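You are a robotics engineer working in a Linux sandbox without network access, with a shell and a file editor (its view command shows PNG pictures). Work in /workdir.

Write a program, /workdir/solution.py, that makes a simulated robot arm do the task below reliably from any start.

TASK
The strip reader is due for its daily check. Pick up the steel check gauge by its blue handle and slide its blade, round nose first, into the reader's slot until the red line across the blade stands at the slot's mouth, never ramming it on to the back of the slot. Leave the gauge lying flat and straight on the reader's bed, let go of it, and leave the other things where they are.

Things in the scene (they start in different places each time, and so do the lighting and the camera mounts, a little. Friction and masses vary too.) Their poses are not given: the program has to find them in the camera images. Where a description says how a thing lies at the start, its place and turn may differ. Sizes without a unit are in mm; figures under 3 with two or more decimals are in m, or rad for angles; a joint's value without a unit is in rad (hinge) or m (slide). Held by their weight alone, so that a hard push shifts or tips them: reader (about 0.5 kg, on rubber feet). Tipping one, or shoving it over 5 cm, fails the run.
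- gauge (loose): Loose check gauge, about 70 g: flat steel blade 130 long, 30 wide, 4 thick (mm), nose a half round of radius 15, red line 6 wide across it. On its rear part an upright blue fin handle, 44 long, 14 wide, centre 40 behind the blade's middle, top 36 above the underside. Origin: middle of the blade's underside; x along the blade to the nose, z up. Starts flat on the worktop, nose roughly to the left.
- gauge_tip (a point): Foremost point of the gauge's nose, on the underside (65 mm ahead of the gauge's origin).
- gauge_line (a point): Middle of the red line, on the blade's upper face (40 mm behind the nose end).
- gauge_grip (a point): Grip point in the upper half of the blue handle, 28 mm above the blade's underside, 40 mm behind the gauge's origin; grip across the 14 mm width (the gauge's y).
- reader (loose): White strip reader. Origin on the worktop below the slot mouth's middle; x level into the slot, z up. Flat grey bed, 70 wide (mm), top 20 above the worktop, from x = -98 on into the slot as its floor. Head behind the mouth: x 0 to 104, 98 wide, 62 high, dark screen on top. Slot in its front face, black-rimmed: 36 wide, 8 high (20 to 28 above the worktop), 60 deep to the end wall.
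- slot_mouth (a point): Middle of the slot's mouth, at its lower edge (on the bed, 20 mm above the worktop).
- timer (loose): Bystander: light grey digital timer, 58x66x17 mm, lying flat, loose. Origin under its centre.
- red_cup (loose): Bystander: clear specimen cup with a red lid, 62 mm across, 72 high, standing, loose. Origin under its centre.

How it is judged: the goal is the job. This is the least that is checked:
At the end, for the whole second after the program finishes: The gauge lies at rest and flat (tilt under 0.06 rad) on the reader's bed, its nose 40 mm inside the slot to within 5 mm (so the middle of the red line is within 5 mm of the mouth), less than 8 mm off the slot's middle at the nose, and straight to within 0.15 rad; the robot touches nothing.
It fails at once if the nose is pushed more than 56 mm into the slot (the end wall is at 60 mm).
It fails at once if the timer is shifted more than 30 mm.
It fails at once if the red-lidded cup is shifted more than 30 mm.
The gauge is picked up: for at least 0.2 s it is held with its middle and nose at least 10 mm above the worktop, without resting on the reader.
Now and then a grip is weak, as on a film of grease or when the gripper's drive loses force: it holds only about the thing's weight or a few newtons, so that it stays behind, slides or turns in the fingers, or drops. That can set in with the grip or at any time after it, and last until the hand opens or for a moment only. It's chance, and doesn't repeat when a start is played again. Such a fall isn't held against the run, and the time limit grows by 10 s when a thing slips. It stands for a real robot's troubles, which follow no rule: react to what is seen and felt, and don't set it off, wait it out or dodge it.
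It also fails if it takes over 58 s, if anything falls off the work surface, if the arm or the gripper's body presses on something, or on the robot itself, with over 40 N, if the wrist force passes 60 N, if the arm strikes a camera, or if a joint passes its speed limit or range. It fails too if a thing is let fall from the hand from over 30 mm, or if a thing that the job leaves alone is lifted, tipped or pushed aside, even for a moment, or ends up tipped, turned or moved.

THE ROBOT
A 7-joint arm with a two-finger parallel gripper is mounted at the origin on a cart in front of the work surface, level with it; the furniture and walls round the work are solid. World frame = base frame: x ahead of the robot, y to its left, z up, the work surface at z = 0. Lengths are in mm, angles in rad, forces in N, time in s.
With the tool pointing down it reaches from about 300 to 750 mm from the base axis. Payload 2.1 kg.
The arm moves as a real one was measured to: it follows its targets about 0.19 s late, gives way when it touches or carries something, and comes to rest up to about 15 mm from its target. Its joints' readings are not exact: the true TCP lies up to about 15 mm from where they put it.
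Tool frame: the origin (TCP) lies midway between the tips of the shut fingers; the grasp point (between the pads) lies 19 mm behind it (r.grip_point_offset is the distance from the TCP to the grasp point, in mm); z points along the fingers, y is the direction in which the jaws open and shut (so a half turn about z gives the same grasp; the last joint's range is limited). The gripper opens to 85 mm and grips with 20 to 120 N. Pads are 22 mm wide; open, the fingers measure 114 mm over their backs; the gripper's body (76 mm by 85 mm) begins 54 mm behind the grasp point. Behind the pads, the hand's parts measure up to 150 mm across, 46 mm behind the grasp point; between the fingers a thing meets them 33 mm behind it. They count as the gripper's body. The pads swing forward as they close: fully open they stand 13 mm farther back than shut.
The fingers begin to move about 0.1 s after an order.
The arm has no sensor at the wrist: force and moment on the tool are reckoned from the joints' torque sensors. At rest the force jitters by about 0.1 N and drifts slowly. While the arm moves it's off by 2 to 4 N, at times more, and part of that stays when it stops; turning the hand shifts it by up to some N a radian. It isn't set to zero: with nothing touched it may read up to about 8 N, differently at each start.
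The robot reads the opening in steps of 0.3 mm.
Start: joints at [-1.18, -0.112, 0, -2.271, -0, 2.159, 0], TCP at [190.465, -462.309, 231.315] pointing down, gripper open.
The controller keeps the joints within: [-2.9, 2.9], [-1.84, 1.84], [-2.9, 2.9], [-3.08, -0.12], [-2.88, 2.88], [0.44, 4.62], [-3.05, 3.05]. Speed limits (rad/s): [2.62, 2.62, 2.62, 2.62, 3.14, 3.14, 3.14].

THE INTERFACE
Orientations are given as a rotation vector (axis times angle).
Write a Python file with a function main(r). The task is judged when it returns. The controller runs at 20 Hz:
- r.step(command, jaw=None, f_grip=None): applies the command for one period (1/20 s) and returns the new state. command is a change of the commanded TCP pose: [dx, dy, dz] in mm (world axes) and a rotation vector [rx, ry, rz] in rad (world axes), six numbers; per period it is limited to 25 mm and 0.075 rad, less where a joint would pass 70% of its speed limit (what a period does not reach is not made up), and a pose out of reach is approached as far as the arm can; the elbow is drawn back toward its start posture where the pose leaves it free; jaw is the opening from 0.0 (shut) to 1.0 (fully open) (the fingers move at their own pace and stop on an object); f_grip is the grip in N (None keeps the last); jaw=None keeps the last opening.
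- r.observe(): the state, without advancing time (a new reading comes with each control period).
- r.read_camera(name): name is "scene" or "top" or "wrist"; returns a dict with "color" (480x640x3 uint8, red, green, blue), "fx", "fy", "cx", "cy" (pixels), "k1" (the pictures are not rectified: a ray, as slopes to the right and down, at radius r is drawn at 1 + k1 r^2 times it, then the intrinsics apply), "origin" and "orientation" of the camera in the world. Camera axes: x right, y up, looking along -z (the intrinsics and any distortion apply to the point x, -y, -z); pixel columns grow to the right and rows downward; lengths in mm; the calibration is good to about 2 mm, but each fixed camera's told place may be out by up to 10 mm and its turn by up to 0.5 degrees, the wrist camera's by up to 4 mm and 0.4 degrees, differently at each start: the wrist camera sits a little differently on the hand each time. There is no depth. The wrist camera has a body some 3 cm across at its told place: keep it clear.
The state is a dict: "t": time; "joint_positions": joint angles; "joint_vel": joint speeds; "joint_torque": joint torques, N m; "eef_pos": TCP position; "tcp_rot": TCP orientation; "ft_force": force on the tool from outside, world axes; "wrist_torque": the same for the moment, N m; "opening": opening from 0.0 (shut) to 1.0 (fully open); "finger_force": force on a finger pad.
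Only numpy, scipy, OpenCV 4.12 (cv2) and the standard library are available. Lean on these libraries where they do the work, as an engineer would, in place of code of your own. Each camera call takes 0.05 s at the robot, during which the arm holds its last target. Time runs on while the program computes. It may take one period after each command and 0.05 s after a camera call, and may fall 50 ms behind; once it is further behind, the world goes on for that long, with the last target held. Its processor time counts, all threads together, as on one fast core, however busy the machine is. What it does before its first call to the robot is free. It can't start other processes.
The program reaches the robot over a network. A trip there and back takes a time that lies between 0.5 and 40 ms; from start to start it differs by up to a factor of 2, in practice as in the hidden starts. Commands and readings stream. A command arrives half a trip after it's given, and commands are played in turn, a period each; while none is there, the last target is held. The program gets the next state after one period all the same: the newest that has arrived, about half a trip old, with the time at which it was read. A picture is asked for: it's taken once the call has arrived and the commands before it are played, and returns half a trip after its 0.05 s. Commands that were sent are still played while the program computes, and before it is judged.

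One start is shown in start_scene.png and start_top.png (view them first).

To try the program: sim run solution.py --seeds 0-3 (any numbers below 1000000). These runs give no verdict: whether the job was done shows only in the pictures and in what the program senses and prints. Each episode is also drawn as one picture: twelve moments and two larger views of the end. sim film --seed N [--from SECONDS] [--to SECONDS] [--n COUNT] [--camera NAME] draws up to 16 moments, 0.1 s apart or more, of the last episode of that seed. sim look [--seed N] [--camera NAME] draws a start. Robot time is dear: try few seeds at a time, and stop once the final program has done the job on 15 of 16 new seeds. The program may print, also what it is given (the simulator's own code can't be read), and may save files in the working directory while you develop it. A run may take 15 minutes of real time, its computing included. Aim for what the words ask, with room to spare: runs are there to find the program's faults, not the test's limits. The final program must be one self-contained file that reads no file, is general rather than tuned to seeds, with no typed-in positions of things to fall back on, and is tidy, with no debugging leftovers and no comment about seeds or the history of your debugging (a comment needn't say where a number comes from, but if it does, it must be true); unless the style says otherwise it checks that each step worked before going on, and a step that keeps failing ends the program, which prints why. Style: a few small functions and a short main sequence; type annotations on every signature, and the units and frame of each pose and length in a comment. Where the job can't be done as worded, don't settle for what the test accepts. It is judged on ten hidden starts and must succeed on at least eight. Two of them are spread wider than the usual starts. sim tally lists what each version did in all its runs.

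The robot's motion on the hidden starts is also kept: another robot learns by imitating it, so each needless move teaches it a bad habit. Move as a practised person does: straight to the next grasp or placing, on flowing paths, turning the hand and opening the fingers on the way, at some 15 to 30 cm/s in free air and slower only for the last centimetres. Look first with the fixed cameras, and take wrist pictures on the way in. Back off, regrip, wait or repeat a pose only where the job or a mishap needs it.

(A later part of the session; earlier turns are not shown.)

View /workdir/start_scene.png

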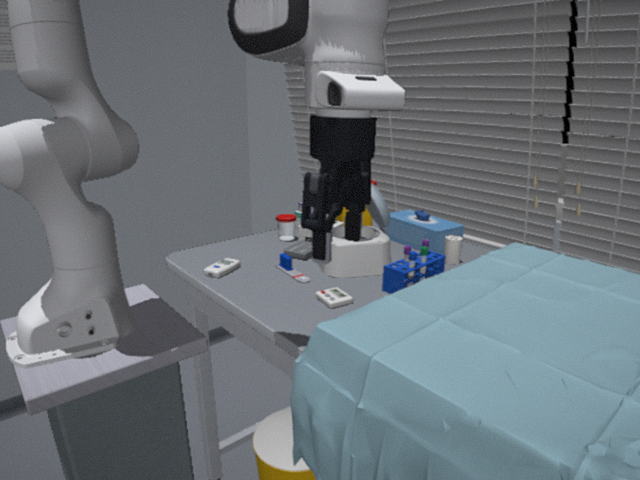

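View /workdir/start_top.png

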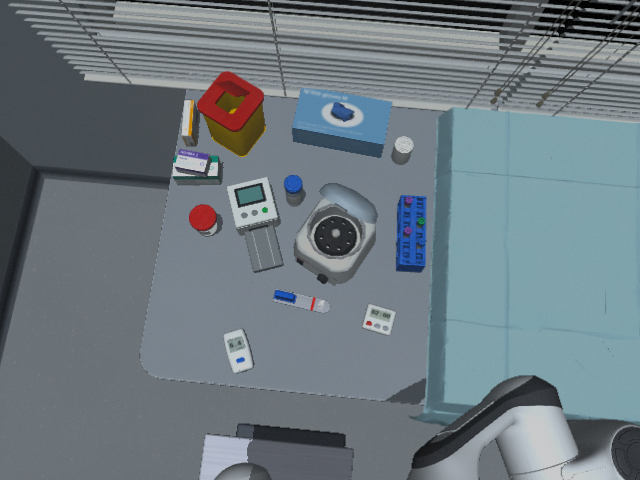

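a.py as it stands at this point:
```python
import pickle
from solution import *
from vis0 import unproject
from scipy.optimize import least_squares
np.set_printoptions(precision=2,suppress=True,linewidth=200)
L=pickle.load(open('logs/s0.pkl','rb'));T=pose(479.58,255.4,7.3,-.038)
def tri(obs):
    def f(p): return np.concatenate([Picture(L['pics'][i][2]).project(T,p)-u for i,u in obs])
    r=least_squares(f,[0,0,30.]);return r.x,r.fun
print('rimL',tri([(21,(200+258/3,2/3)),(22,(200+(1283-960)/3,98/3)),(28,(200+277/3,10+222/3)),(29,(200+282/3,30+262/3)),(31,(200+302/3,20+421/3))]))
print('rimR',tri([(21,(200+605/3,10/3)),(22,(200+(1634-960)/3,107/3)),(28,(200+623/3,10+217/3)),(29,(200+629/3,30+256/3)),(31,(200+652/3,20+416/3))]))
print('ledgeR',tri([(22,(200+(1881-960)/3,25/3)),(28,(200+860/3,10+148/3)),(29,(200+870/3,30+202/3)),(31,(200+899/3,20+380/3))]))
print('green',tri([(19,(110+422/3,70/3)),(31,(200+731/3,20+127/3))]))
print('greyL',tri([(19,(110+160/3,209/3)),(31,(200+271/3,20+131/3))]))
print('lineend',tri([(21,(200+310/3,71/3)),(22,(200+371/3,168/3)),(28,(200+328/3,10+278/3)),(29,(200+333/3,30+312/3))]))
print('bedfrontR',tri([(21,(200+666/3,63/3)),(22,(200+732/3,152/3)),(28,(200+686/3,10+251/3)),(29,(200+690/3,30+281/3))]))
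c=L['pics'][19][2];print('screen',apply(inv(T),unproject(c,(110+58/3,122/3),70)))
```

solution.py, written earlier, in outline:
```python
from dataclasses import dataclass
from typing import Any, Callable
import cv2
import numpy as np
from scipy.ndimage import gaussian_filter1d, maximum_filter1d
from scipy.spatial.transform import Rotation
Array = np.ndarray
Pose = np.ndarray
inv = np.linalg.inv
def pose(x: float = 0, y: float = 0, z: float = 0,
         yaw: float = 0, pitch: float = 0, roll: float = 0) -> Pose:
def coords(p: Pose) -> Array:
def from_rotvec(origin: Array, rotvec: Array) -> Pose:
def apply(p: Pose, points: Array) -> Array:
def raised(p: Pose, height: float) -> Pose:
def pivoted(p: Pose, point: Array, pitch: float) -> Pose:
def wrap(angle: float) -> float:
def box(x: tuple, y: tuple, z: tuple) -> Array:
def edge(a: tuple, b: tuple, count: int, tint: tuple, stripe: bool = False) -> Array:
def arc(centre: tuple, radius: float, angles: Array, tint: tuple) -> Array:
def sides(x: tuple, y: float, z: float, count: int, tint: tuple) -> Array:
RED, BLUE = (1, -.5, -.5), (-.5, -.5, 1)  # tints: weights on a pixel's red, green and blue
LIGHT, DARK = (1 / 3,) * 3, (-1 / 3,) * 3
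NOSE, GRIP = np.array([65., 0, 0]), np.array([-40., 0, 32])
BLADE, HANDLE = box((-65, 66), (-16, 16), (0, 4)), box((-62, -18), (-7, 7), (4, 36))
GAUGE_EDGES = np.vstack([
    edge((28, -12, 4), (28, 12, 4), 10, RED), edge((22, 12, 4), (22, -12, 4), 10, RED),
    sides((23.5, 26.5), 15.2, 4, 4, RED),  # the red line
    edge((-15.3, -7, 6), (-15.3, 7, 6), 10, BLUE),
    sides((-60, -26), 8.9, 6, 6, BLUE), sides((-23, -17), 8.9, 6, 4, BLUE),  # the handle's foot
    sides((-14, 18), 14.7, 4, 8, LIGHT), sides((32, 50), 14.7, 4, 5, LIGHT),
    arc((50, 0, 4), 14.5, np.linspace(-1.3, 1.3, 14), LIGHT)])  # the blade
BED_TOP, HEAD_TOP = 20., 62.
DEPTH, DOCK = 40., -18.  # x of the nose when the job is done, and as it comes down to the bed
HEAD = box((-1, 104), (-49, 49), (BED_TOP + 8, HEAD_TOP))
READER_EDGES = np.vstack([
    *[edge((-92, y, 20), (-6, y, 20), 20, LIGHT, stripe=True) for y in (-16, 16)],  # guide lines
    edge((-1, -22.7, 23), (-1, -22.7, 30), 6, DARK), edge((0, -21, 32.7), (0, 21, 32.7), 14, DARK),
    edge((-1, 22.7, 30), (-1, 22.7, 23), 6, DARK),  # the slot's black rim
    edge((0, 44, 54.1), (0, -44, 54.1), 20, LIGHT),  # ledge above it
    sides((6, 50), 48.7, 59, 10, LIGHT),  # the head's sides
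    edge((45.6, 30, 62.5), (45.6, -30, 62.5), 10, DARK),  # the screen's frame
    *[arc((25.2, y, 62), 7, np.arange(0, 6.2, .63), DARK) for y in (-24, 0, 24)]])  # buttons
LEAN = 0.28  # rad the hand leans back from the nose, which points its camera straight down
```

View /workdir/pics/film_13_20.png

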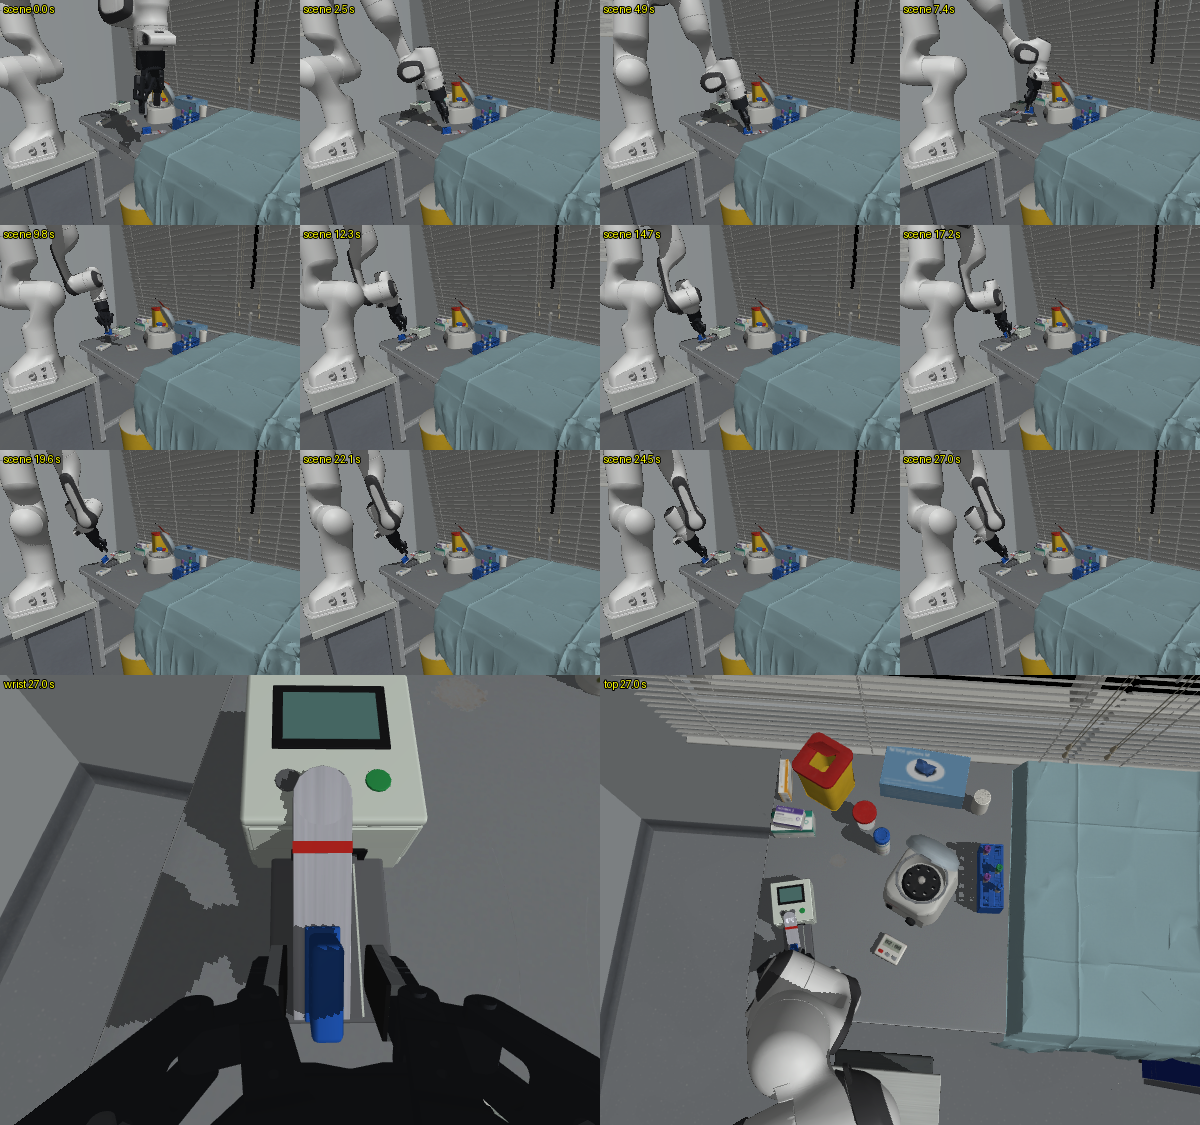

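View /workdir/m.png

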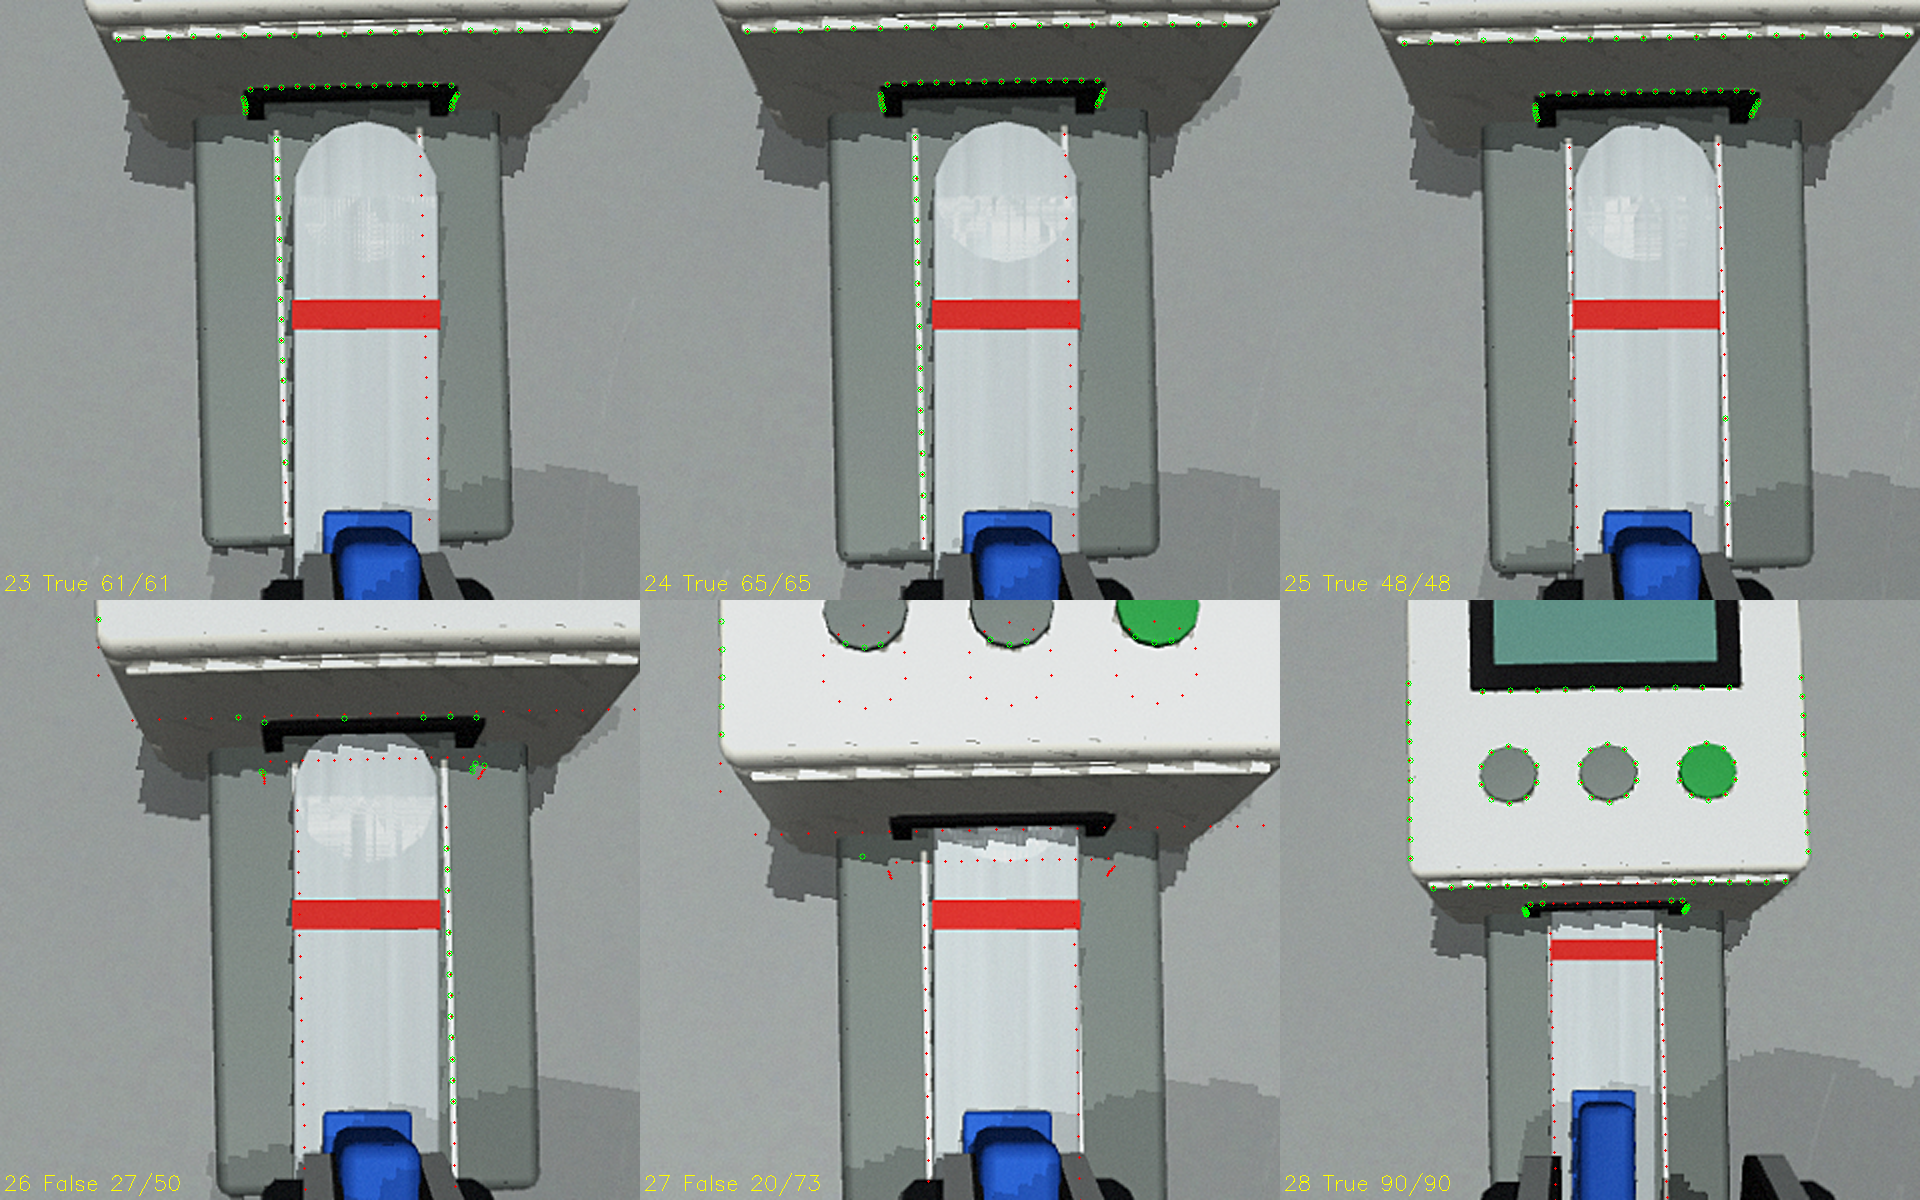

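```bash
cd /workdir; cat > kin.py <<'E'
import numpy as np
from scipy.spatial.transform import Rotation as R
A=[0,0,0,82.5,-82.5,0,88];D=[333,0,316,0,384,0,0];AL=np.array([0,-1,1,1,-1,1,1])*np.pi/2
LO=np.array([-2.9,-1.84,-2.9,-3.08,-2.88,.44,-3.05]);HI=np.array([2.9,1.84,2.9,-.12,2.88,4.62,3.05]);VM=np.array([2.62]*4+[3.14]*3)*.7*.05
Q0=np.array([-1.18,-.112,0,-2.271,0,2.159,0]);TOOL=np.eye(4)
def fk(q):
    T=np.eye(4);ax=[];o=[]
    for a,d,al,t in zip(A,D,AL,q):
        c,s,ca,sa=np.cos(t),np.sin(t),np.cos(al),np.sin(al)
        T=T@np.array([[c,-s,0,a],[s*ca,c*ca,-sa,-d*sa],[s*sa,c*sa,ca,d*ca],[0,0,0,1]]);ax.append(T[:3,2]);o.append(T[:3,3])
    T=T@TOOL;ax=np.array(ax);return T,np.vstack([np.cross(ax,T[:3,3]-np.array(o)).T/1000,ax.T])
def ik(q,G,k=.03,lam=1e-4):
    q0=q.copy();q=q.copy()
    for it in range(6):
        T,J=fk(q);e=np.r_[(G[:3,3]-T[:3,3])/1000,R.from_matrix(G[:3,:3]@T[:3,:3].T).as_rotvec()]
        for _ in range(2):
            P=J.T@np.linalg.inv(J@J.T+lam*np.eye(6));dq=P@e
            if it==0: dq+=k*(np.eye(7)-P@J)@(Q0-q)
            bad=((q+dq>HI)|(q+dq<LO))
            if not bad.any():break
            J=J.copy();J[:,bad]=0
        q=np.clip(q+dq,LO,HI)
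    f=abs((q-q0)/VM).max()
    return (q0+(q-q0)/max(f,1)),f
E
cat > a.py <<'E'
import pickle,kin
from solution import *
np.set_printoptions(precision=2,suppress=True,linewidth=200)
L=pickle.load(open('logs/s70.pkl','rb'));s=L['steps'][50]['s']
kin.TOOL=inv(kin.fk(s['joint_positions'])[0])@from_rotvec(s['eef_pos'],s['tcp_rot']);print(kin.TOOL)
for sd in(70,36,44,27):
  L=pickle.load(open(f'logs/s{sd}.pkl','rb'));S=L['steps'][:170]
  for k in(0,.01,.02,.03,.05,.1):
    q=kin.Q0.copy();Q=[];F=[]
    for e in S:
        T=kin.fk(q)[0];G=T.copy();G[:3,3]+=e['c'][:3];G[:3,:3]=Rotation.from_rotvec(e['c'][3:]).as_matrix()@T[:3,:3]
        q,f=kin.ik(q,G,k);Q.append(q);F.append(f)
    M=np.array([e['s']['joint_positions'] for e in S]);print(sd,k,(np.array(Q)[:-4]-M[4:]).std(0),max(F))
  print(M[::15])
E
python3 a.py
```

```text
[[  1.   -0.   -0.   -0. ]
 [  0.    1.    0.    0. ]
 [  0.   -0.    1.  280.4]
 [  0.    0.    0.    1. ]]
70 0 [1.13 0.05 1.17 0.03 0.19 0.03 0.14] 7.620072239878454
70 0.01 [0.7  0.09 0.74 0.03 0.22 0.1  0.16] 5.440178545343067
70 0.02 [0.63 0.09 0.67 0.03 0.21 0.09 0.15] 5.141457498400589
70 0.03 [0.66 0.08 0.71 0.03 0.23 0.09 0.16] 4.835700866996113
70 0.05 [0.73 0.13 0.81 0.05 0.39 0.12 0.28] 4.247289909041277
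70 0.1 [0.24 0.06 0.24 0.04 0.25 0.06 0.19] 2.9461997616090407
[[-1.18 -0.11  0.   -2.27  0.    2.16  0.  ]
 [-1.09 -0.14  0.1  -2.33  0.18  1.98  0.55]
 [-0.86 -0.57  0.3  -2.73  0.52  2.14  1.34]
 [-0.63 -0.31  0.88 -2.86  0.88  2.85  2.24]
 [-0.38  0.11  0.55 -2.83  0.3   3.2   2.72]
 [-0.26  0.16  0.42 -2.82  0.25  3.25  2.77]
 [-0.6  -0.    0.83 -2.81  0.58  3.07  2.52]
 [-0.48 -0.12  1.01 -2.9   0.5   3.11  2.76]
 [ 0.19  0.01  0.25 -2.88  0.13  3.18  3.02]
 [ 0.53  0.06 -0.07 -2.85  0.15  3.21  3.02]
 [ 0.57  0.06 -0.1  -2.85  0.16  3.21  3.02]
 [ 0.63  0.05 -0.19 -2.85  0.15  3.21  3.  ]]
36 0 [0.22 0.06 0.24 0.03 0.19 0.03 0.14] 4.597141358437188
36 0.01 [0.14 0.04 0.15 0.02 0.13 0.03 0.09] 3.912941464887999
36 0.02 [0.13 0.04 0.14 0.02 0.11 0.02 0.08] 3.450728910702996
36 0.03 [0.14 0.04 0.14 0.02 0.09 0.02 0.07] 3.1647214603408003
36 0.05 [0.15 0.04 0.16 0.02 0.08 0.02 0.06] 2.8091655441097494
36 0.1 [0.17 0.04 0.17 0.02 0.07 0.02 0.05] 2.323893832370544
[[-1.18 -0.11  0.   -2.27 -0.    2.16  0.  ]
 [-1.08 -0.1   0.11 -2.28  0.16  1.97  0.5 ]
 [-0.84 -0.39  0.29 -2.59  0.45  2.13  1.17]
 [-0.53 -0.02  0.53 -2.66  0.63  2.8   1.83]
 [-0.44  0.26  0.48 -2.6   0.57  3.02  1.89]
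 [-0.44  0.18  0.47 -2.59  0.57  2.93  1.89]
 [-0.34 -0.03  0.3  -2.52  0.49  2.48  1.28]
 [-0.26  0.11  0.27 -2.3   0.19  2.18  0.55]
 [-0.11  0.15  0.28 -2.24 -0.11  2.09 -0.15]
 [ 0.   -0.    0.29 -2.46 -0.34  2.29 -0.87]
 [ 0.13 -0.21  0.15 -2.77 -0.48  2.69 -1.8 ]
 [ 0.31 -0.1  -0.18 -2.9  -0.54  3.12 -2.63]]
44 0 [0.12 0.03 0.12 0.02 0.12 0.03 0.09] 0.864751153243025
44 0.01 [0.11 0.03 0.11 0.02 0.1  0.03 0.08] 0.8665630088936195
44 0.02 [0.11 0.03 0.11 0.02 0.09 0.03 0.07] 0.8625391155115414
44 0.03 [0.12 0.03 0.12 0.02 0.08 0.03 0.07] 0.8565424287219836
44 0.05 [0.12 0.03 0.12 0.02 0.08 0.03 0.07] 0.8444367827264129
44 0.1 [0.13 0.03 0.14 0.02 0.07 0.03 0.06] 0.8244184760985126
[[-1.18 -0.11  0.   -2.27 -0.    2.16 -0.  ]
 [-1.03 -0.01  0.14 -2.16  0.05  1.92  0.18]
 [-0.75  0.19  0.28 -2.14  0.1   2.07  0.46]
 [-0.62  0.46  0.23 -2.07  0.07  2.27  0.51]
 [-0.58  0.46  0.19 -2.08  0.07  2.3   0.51]
 [-0.57  0.29  0.18 -2.08  0.13  2.15  0.55]
 [-0.4  -0.09  0.22 -2.59  0.49  2.49  1.4 ]
 [-0.2  -0.09  0.41 -2.86  0.8   3.    2.13]
 [-0.1   0.06  0.35 -2.78  0.81  3.09  2.15]
 [ 0.    0.13  0.22 -2.69  0.55  3.09  2.37]
 [ 0.02  0.08  0.18 -2.68  0.42  3.01  2.48]]
27 0 [0.26 0.05 0.27 0.03 0.15 0.06 0.1 ] 2.5585237454053003
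27 0.01 [0.26 0.04 0.26 0.03 0.15 0.06 0.11] 2.36796067106907
27 0.02 [0.27 0.04 0.27 0.03 0.16 0.07 0.11] 2.269551665903473
27 0.03 [0.28 0.04 0.27 0.03 0.16 0.07 0.12] 2.207496481875343
27 0.05 [0.29 0.05 0.29 0.03 0.17 0.08 0.12] 2.1238948477706105
27 0.1 [0.31 0.05 0.3  0.03 0.18 0.08 0.13] 1.9933614405948814
[[-1.18 -0.11  0.   -2.27  0.    2.16 -0.  ]
 [-1.   -0.09  0.15 -2.26 -0.05  1.93 -0.23]
 [-0.66 -0.23  0.34 -2.39 -0.06  1.92 -0.46]
 [-0.32  0.01  0.48 -2.26 -0.23  2.05 -0.62]
 [-0.03  0.39  0.36 -2.09 -0.46  2.23 -0.66]
 [ 0.11  0.48  0.22 -2.07 -0.48  2.31 -0.63]
 [ 0.18  0.31  0.18 -2.07 -0.39  2.2  -0.77]
 [ 0.26  0.04  0.19 -2.44 -0.49  2.52 -1.49]
 [ 0.34 -0.02  0.1  -2.69 -0.57  2.93 -2.22]
 [ 0.41  0.18 -0.02 -2.6  -0.79  3.04 -2.08]
 [ 0.41  0.25 -0.02 -2.5  -0.65  3.04 -2.23]
 [ 0.43  0.26 -0.03 -2.49 -0.58  3.03 -2.29]]
```

```bash
cd /workdir; cat > a.py <<'E'
import pickle,kin,sys
from multiprocessing import Pool
from solution import *
np.set_printoptions(precision=2,suppress=True,linewidth=200)
kin.TOOL=pose(z=280.4)
s,d=pickle.load(open('d0.pkl','rb'));c=d['top'];lay=[]
for i in range(80):
    c['color']=cv2.imread(f'pics/look_{i+1}.png')[...,::-1].copy();p=Picture(c);lay.append((find_gauge(p),find_reader(p)))
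pickle.dump(lay,open('lay.pkl','wb'))
def run(a):
    (G,Rd),lean,slack=a;grasp=pose(*GRIP,pitch=-lean)@FLIP@pose(z=18.7);q=kin.Q0.copy();cur=coords(kin.fk(q)[0]@FLIP);out=[]
    at=lambda x,h:Rd@pose(x-65,0,20+h)@grasp
    for goal,v,ch in((raised(G@grasp,100),280,1),(G@grasp,170,0),(raised(G@grasp,100),250,0),(at(-18,80),280,1),(at(-18,0),170,0),(at(40,0),55,0),(at(40,70),170,0)):
        t=coords(goal@FLIP);o=np.arctan2(t[1],t[0])
        t[3]=min([y for y in t[3]+2*np.pi*np.arange(-1,3) if -slack<=y-o<=2*np.pi+slack],key=lambda y:abs(y-cur[3])) if ch else cur[3]+wrap(t[3]-cur[3])
        n=int(max(np.linalg.norm((t-cur)[:3])/v,abs(t-cur)[3]/1.25)*20)+4;F=[];Q=[]
        for k in range(1,n+1):
            q,f=kin.ik(q,pose(*cur+(t-cur)*k/n)@FLIP,.03);F.append(f);Q.append(q)
        cur=t;Q=abs(np.array(Q));out.append([max(F),Q[:,2].max(),Q[:,5].max(),Q[:,6].max()])
    return out
with Pool(4) as P:
  for lean,slack in((0,.05),(.08,.05),(.14,.05),(.14,0),(.28,.05)):
    o=np.array(P.map(run,[(l,lean,slack) for l in lay]))
    print(lean,slack,'sat',(o[:,:,0]>1).sum(0),'slide f p50/p90/max',np.percentile(o[:,5,0],[50,90,100]),'q3',np.percentile(o[:,:,1].max(1),[50,90,100]),'q6',np.percentile(o[:,:,2].max(1),[50,90,100]),'q7lim',(o[:,:,3]>3.04).sum(0),np.where(o[:,:,0].max(1)>1)[0])
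E
OMP_NUM_THREADS=1 OPENBLAS_NUM_THREADS=1 python3 a.py
```

```text
0 0.05 sat [ 3  8  3 18 20  7  0] slide f p50/p90/max [ 0.13  0.89 11.51] q3 [1.13 2.14 2.19] q6 [2.74 2.79 2.83] q7lim [0 3 1 5 8 7 3] [ 8  9 12 13 14 20 26 36 37 38 41 45 46 48 49 50 52 53 54 56 57 61 62 66 67 71 73 74 75 76 78]
0.08 0.05 sat [ 3  9  3 19 20 10  0] slide f p50/p90/max [ 0.15  1.36 26.66] q3 [1.14 2.17 2.28] q6 [2.82 2.88 2.95] q7lim [ 1  2  1  3 11  5  4] [ 1  8  9 12 13 14 20 26 36 37 38 41 42 45 46 48 49 50 52 53 54 56 57 61 62 66 67 70 71 73 74 75 76 78]
0.14 0.05 sat [ 2  9  4 16 22 11  3] slide f p50/p90/max [ 0.16  2.61 11.56] q3 [1.13 2.23 2.3 ] q6 [2.88 2.97 3.03] q7lim [0 1 1 6 6 3 3] [ 1  8  9 12 13 14 20 26 35 36 37 38 41 45 46 48 49 50 52 53 54 56 57 59 61 62 66 67 69 70 71 73 74 75 76 78]
0.14 0 sat [ 1  8  4 17 23 12  3] slide f p50/p90/max [ 0.16  3.82 13.99] q3 [1.12 2.16 2.3 ] q6 [2.89 2.97 3.03] q7lim [1 1 0 4 9 4 5] [ 1  8  9 12 14 20 26 35 36 37 38 41 45 46 48 49 50 52 53 54 56 57 59 61 62 66 67 69 70 71 73 74 75 76 78]
0.28 0.05 sat [ 3  7  6 13 33 21 12] slide f p50/p90/max [ 0.15  7.86 32.68] q3 [1.04 2.4  2.58] q6 [3.03 3.18 3.25] q7lim [0 0 1 2 4 0 0] [ 1  4  8  9 13 14 16 20 26 29 30 36 37 38 41 42 45 46 48 49 50 51 53 54 56 57 59 61 62 66 69 70 71 73 74 75 76 78]
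```

```bash
cd /workdir; sed -i 's/@(Q0-q)/@((Q0-q)*[0,0,1,0,0,0,0])/' kin.py; cat > b.py <<'E'
import pickle,kin
from solution import *
np.set_printoptions(precision=2,suppress=True,linewidth=200)
kin.TOOL=pose(z=280.4)
for sd in(70,36,44,27):
  L=pickle.load(open(f'logs/s{sd}.pkl','rb'));S=L['steps'][:170]
  for k,lam in((.05,1e-4),(.1,1e-4),(.15,1e-4),(.1,1e-3),(.1,1e-2)):
    q=kin.Q0.copy();Q=[];F=[]
    for e in S:
        T=kin.fk(q)[0];G=T.copy();G[:3,3]+=e['c'][:3];G[:3,:3]=Rotation.from_rotvec(e['c'][3:]).as_matrix()@T[:3,:3]
        q,f=kin.ik(q,G,k,lam);Q.append(q);F.append(f)
    M=np.array([e['s']['joint_positions'] for e in S]);print(sd,k,lam,np.sqrt(((np.array(Q)[:-4]-M[4:])**2).mean(0)),max(F))
E
OPENBLAS_NUM_THREADS=1 python3 b.py
```

```text
70 0.05 0.0001 [0.15 0.08 0.15 0.03 0.11 0.06 0.07] 7.952066330659221
70 0.1 0.0001 [0.32 0.09 0.34 0.07 0.44 0.05 0.34] 5.988191224971104
70 0.15 0.0001 [0.42 0.14 0.45 0.11 0.63 0.1  0.52] 7.28939223696488
70 0.1 0.001 [0.32 0.07 0.32 0.05 0.32 0.04 0.23] 2.4551270985284934
70 0.1 0.01 [0.35 0.07 0.35 0.05 0.29 0.04 0.2 ] 1.7505248270631388
36 0.05 0.0001 [0.1  0.03 0.1  0.03 0.04 0.02 0.04] 1.744915304475451
36 0.1 0.0001 [0.22 0.03 0.21 0.03 0.09 0.02 0.08] 1.8000356206158896
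36 0.15 0.0001 [0.26 0.03 0.25 0.03 0.11 0.03 0.09] 2.042669013000627
36 0.1 0.001 [0.22 0.03 0.21 0.03 0.09 0.02 0.08] 1.560667093928194
36 0.1 0.01 [0.21 0.03 0.21 0.03 0.09 0.02 0.07] 1.0584071580302787
44 0.05 0.0001 [0.09 0.03 0.09 0.02 0.04 0.02 0.03] 0.9884967263149801
44 0.1 0.0001 [0.17 0.03 0.16 0.02 0.07 0.02 0.05] 1.0214058550714027
44 0.15 0.0001 [0.2  0.03 0.2  0.02 0.08 0.02 0.06] 1.0375588742243145
44 0.1 0.001 [0.17 0.03 0.16 0.02 0.07 0.02 0.05] 1.0212956873483199
44 0.1 0.01 [0.16 0.02 0.16 0.02 0.07 0.02 0.05] 1.020446937120004
27 0.05 0.0001 [0.05 0.02 0.05 0.02 0.04 0.02 0.03] 1.0086592157190637
27 0.1 0.0001 [0.11 0.03 0.12 0.02 0.04 0.02 0.03] 0.8535372852553625
27 0.15 0.0001 [0.15 0.03 0.16 0.02 0.06 0.02 0.04] 0.8515979190424167
27 0.1 0.001 [0.11 0.03 0.12 0.02 0.04 0.02 0.03] 0.8534657287525305
27 0.1 0.01 [0.11 0.02 0.12 0.02 0.04 0.02 0.03] 0.8520765910597852
```

```bash
cd /workdir; sed -i 's/for k,lam in(.*/for k,lam in((.02,1e-3),(.03,1e-4),(.03,1e-3),(.03,3e-3),(.04,1e-3)):/' b.py; OPENBLAS_NUM_THREADS=1 python3 b.py; sed -i 's/,\.03);F/,.03,1e-3);F/' a.py; OMP_NUM_THREADS=1 OPENBLAS_NUM_THREADS=1 python3 a.py
```

```text
70 0.02 0.001 [0.15 0.07 0.15 0.02 0.12 0.06 0.08] 3.1389432436528337
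70 0.03 0.0001 [0.1  0.06 0.1  0.02 0.06 0.05 0.04] 8.908243177804025
70 0.03 0.001 [0.12 0.07 0.11 0.02 0.1  0.06 0.08] 2.2860397703243436
70 0.03 0.003 [0.27 0.08 0.28 0.03 0.12 0.07 0.09] 2.526445443660112
70 0.04 0.001 [0.14 0.06 0.13 0.03 0.1  0.05 0.07] 2.8832620594874587
36 0.02 0.001 [0.11 0.04 0.11 0.03 0.06 0.02 0.04] 2.2171730730036927
36 0.03 0.0001 [0.04 0.03 0.03 0.03 0.03 0.02 0.03] 2.163498801457471
36 0.03 0.001 [0.04 0.03 0.03 0.03 0.03 0.02 0.03] 1.8209084840071443
36 0.03 0.003 [0.04 0.03 0.03 0.03 0.03 0.02 0.03] 1.1067370226320796
36 0.04 0.001 [0.06 0.03 0.06 0.03 0.03 0.02 0.03] 1.6096987440880615
44 0.02 0.001 [0.05 0.03 0.05 0.02 0.03 0.02 0.04] 0.9364276305194748
44 0.03 0.0001 [0.03 0.03 0.03 0.02 0.02 0.02 0.02] 0.9590725795500926
44 0.03 0.001 [0.03 0.03 0.03 0.02 0.02 0.02 0.02] 0.9590330113608013
44 0.03 0.003 [0.03 0.03 0.03 0.02 0.02 0.02 0.02] 0.9589513733976298
44 0.04 0.001 [0.06 0.03 0.06 0.02 0.03 0.02 0.02] 0.9758088027623619
27 0.02 0.001 [0.19 0.03 0.19 0.02 0.09 0.03 0.07] 1.4555418846047654
27 0.03 0.0001 [0.12 0.02 0.12 0.02 0.06 0.03 0.05] 1.2373981045561337
27 0.03 0.001 [0.12 0.02 0.11 0.02 0.06 0.02 0.05] 1.23588852970184
27 0.03 0.003 [0.11 0.02 0.11 0.02 0.06 0.02 0.05] 1.2299638838692715
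27 0.04 0.001 [0.07 0.02 0.07 0.02 0.04 0.02 0.04] 1.0979575401983594
0 0.05 sat [ 3  6  3 16 21  9  0] slide f p50/p90/max [0.09 1.94 9.  ] q3 [0.45 2.13 2.23] q6 [2.75 2.8  2.83] q7lim [ 2  6  2  7 15  6 11] [ 1  8  9 13 14 20 26 37 41 45 46 48 49 50 53 54 56 57 61 62 66 70 71 74 75 76]
0.08 0.05 sat [ 3  6  2 16 19  9  0] slide f p50/p90/max [0.08 2.76 9.27] q3 [0.45 2.17 2.28] q6 [2.83 2.89 2.95] q7lim [ 0  3  2  6 16  8 12] [ 1  8  9 13 14 20 26 37 41 45 46 49 50 53 54 56 57 61 62 66 70 71 74 75 76]
0.14 0.05 sat [ 3  6  3 13 18 11  2] slide f p50/p90/max [ 0.08  3.74 13.  ] q3 [0.46 2.22 2.32] q6 [2.91 2.99 3.04] q7lim [ 1  5  4  4 14  9 10] [ 1  8  9 13 14 20 26 37 41 45 49 50 53 54 56 57 61 62 66 70 71 75 76]
0.14 0 sat [ 3  5  3 14 18  9  2] slide f p50/p90/max [ 0.08  5.35 12.18] q3 [0.45 0.85 2.32] q6 [2.91 2.99 3.04] q7lim [ 1  5  5  6 16  9 13] [ 1  8  9 13 14 20 26 37 41 45 49 50 53 54 56 57 61 62 66 70 71 75 76]
0.28 0.05 sat [ 5  7  6 17 19  9  3] slide f p50/p90/max [ 0.08  3.93 15.17] q3 [0.46 2.36 2.57] q6 [3.07 3.2  3.27] q7lim [ 0  2  2  2 14 11 11] [ 1  8  9 13 14 20 26 29 35 36 37 41 48 50 54 56 57 59 61 62 66 69 70 71 75 76]
```

```bash
cd /workdir; cp solution.py v1_camfwd.py; cat > a.py <<'E'
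import pickle,kin,sys
from multiprocessing import Pool
from solution import *
np.set_printoptions(precision=2,suppress=True,linewidth=200)
kin.TOOL=pose(z=280.4);FLIP=pose(roll=np.pi)
lay=pickle.load(open('lay.pkl','rb'))
def run(a):
    (G,Rd),lim=a;grasp=pose(*GRIP)@FLIP@pose(z=18.7);q=kin.Q0.copy();cur=coords(kin.fk(q)[0]@FLIP);out=[]
    at=lambda x,h,y=0:Rd@pose(x-65,y,20+h)@grasp
    for goal,v in((raised(G@grasp,100),280),(G@grasp,170),(raised(G@grasp,100),250),(at(65,80,-95),280),(at(-18,80),280),(at(-18,0),170),(at(40,0),55),(at(40,70),170)):
        t=coords(goal@FLIP);o=np.arctan2(t[1],t[0]);t[3]=o+np.clip(wrap(t[3]-o),-lim,lim)
        n=int(max(np.linalg.norm((t-cur)[:3])/v,abs(t-cur)[3]/1.25)*20)+4;F=[];Q=[]
        for k in range(1,n+1):
            q,f=kin.ik(q,pose(*cur+(t-cur)*k/n)@FLIP,.03,1e-3);F.append(f);Q.append(q)
        cur=t;Q=abs(np.array(Q));out.append([max(F),Q[:,2].max(),Q[:,5].max(),Q[:,6].max()])
    return out
with Pool(4) as P:
  for lim in(3.15,3.,2.95):
    o=np.array(P.map(run,[(l,lim) for l in lay]))
    print(lim,'sat',(o[:,:,0]>1).sum(0),o[:,:,0].max(0),'q3',np.percentile(o[:,:,1].max(1),[50,90,100]),'q6',np.percentile(o[:,:,2].max(1),[50,90,100]),'q7lim',(o[:,:,3]>3.04).sum(0),np.where(o[:,:,0].max(1)>1)[0])
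I=[]
for sd,i in((2,15),(25,12),(27,20),(36,14),(44,5),(70,16)):
    im=pickle.load(open(f'logs/s{sd}.pkl','rb'))['pics'][i][2]['color'][...,::-1].copy();m=im.max(2);im[m<48]=(0,160,255);im[m<36]=(0,0,255);im[m<26]=(255,0,255);I.append(im)
cv2.imwrite('m.png',np.vstack([np.hstack(I[:3]),np.hstack(I[3:])]))
E
OMP_NUM_THREADS=1 OPENBLAS_NUM_THREADS=1 python3 a.py
```

View /workdir/m.png

```text
3.15 sat [1 0 0 0 0 0 0 0] [2.44 0.91 0.43 0.75 0.39 0.28 0.11 0.2 ] q3 [0.42 0.66 0.78] q6 [2.75 2.8  2.83] q7lim [1 1 1 0 0 0 0 0] [41]
3.0 sat [0 0 0 0 0 0 0 0] [0.79 0.26 0.36 0.75 0.39 0.28 0.11 0.2 ] q3 [0.42 0.66 0.78] q6 [2.75 2.8  2.83] q7lim [0 0 0 0 0 0 0 0] []
2.95 sat [0 0 0 0 0 0 0 0] [0.79 0.26 0.36 0.75 0.39 0.28 0.11 0.2 ] q3 [0.42 0.66 0.78] q6 [2.75 2.8  2.83] q7lim [0 0 0 0 0 0 0 0] []
```

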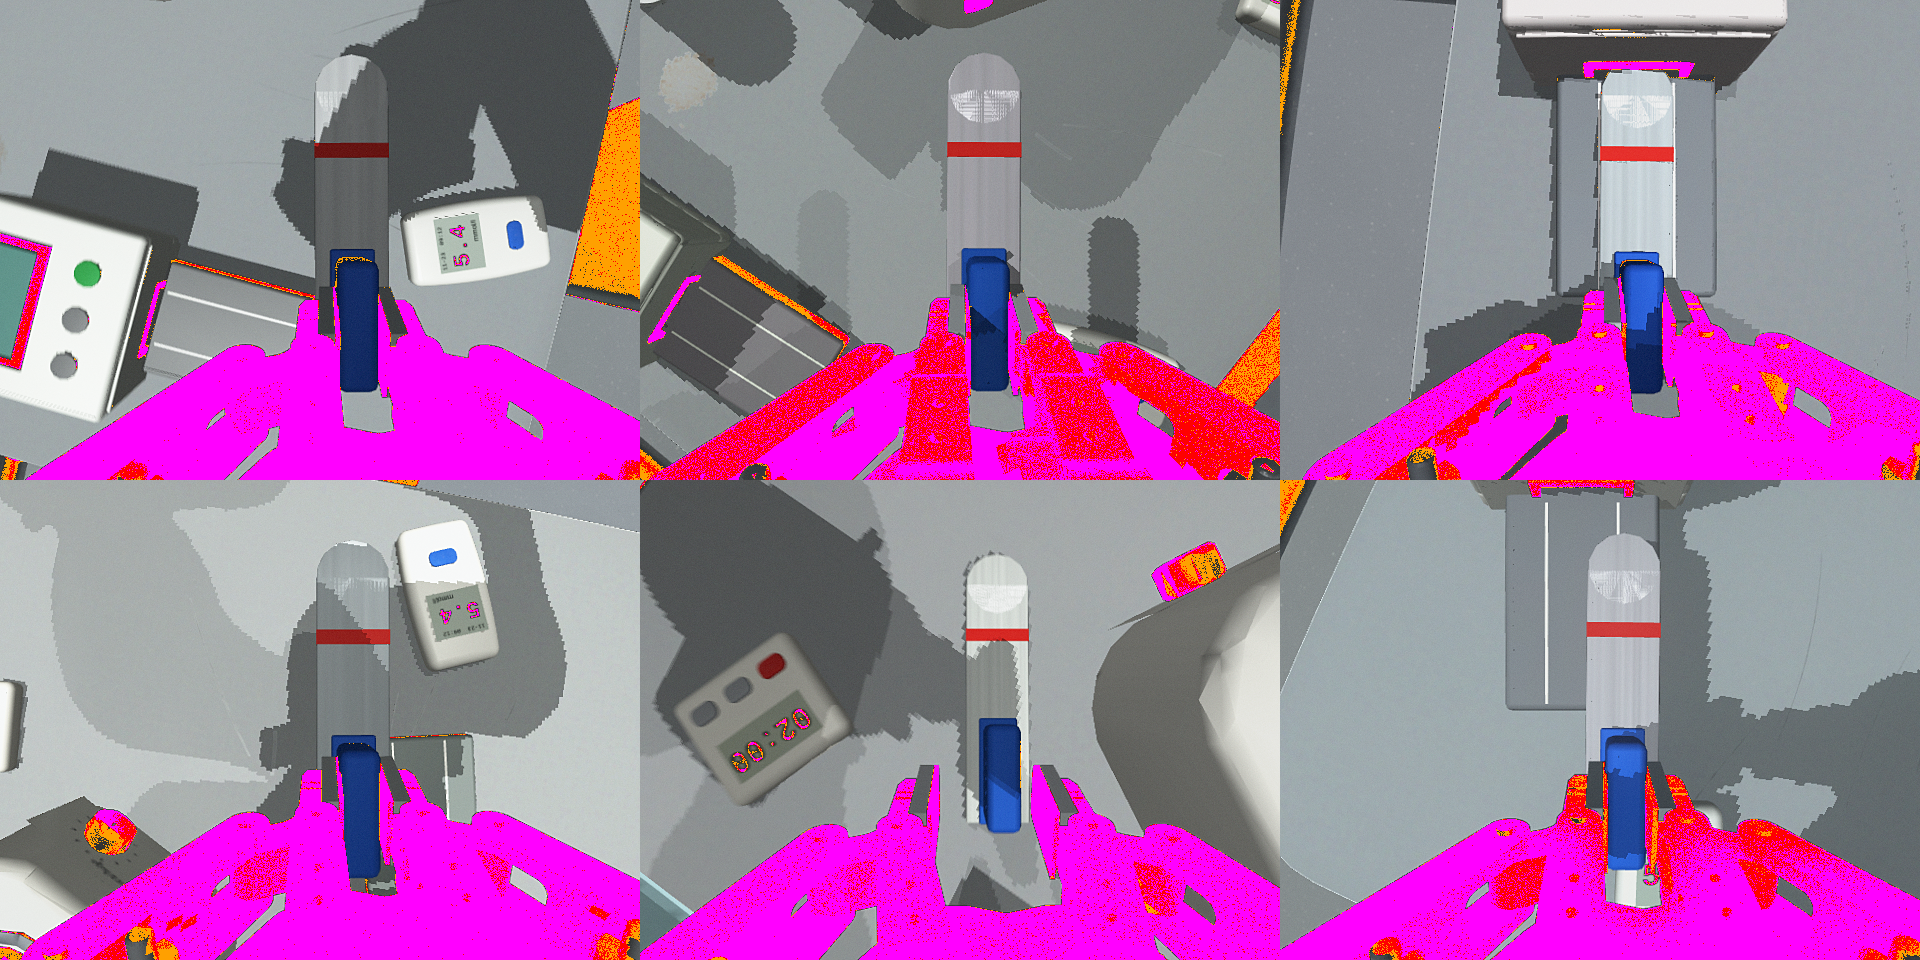

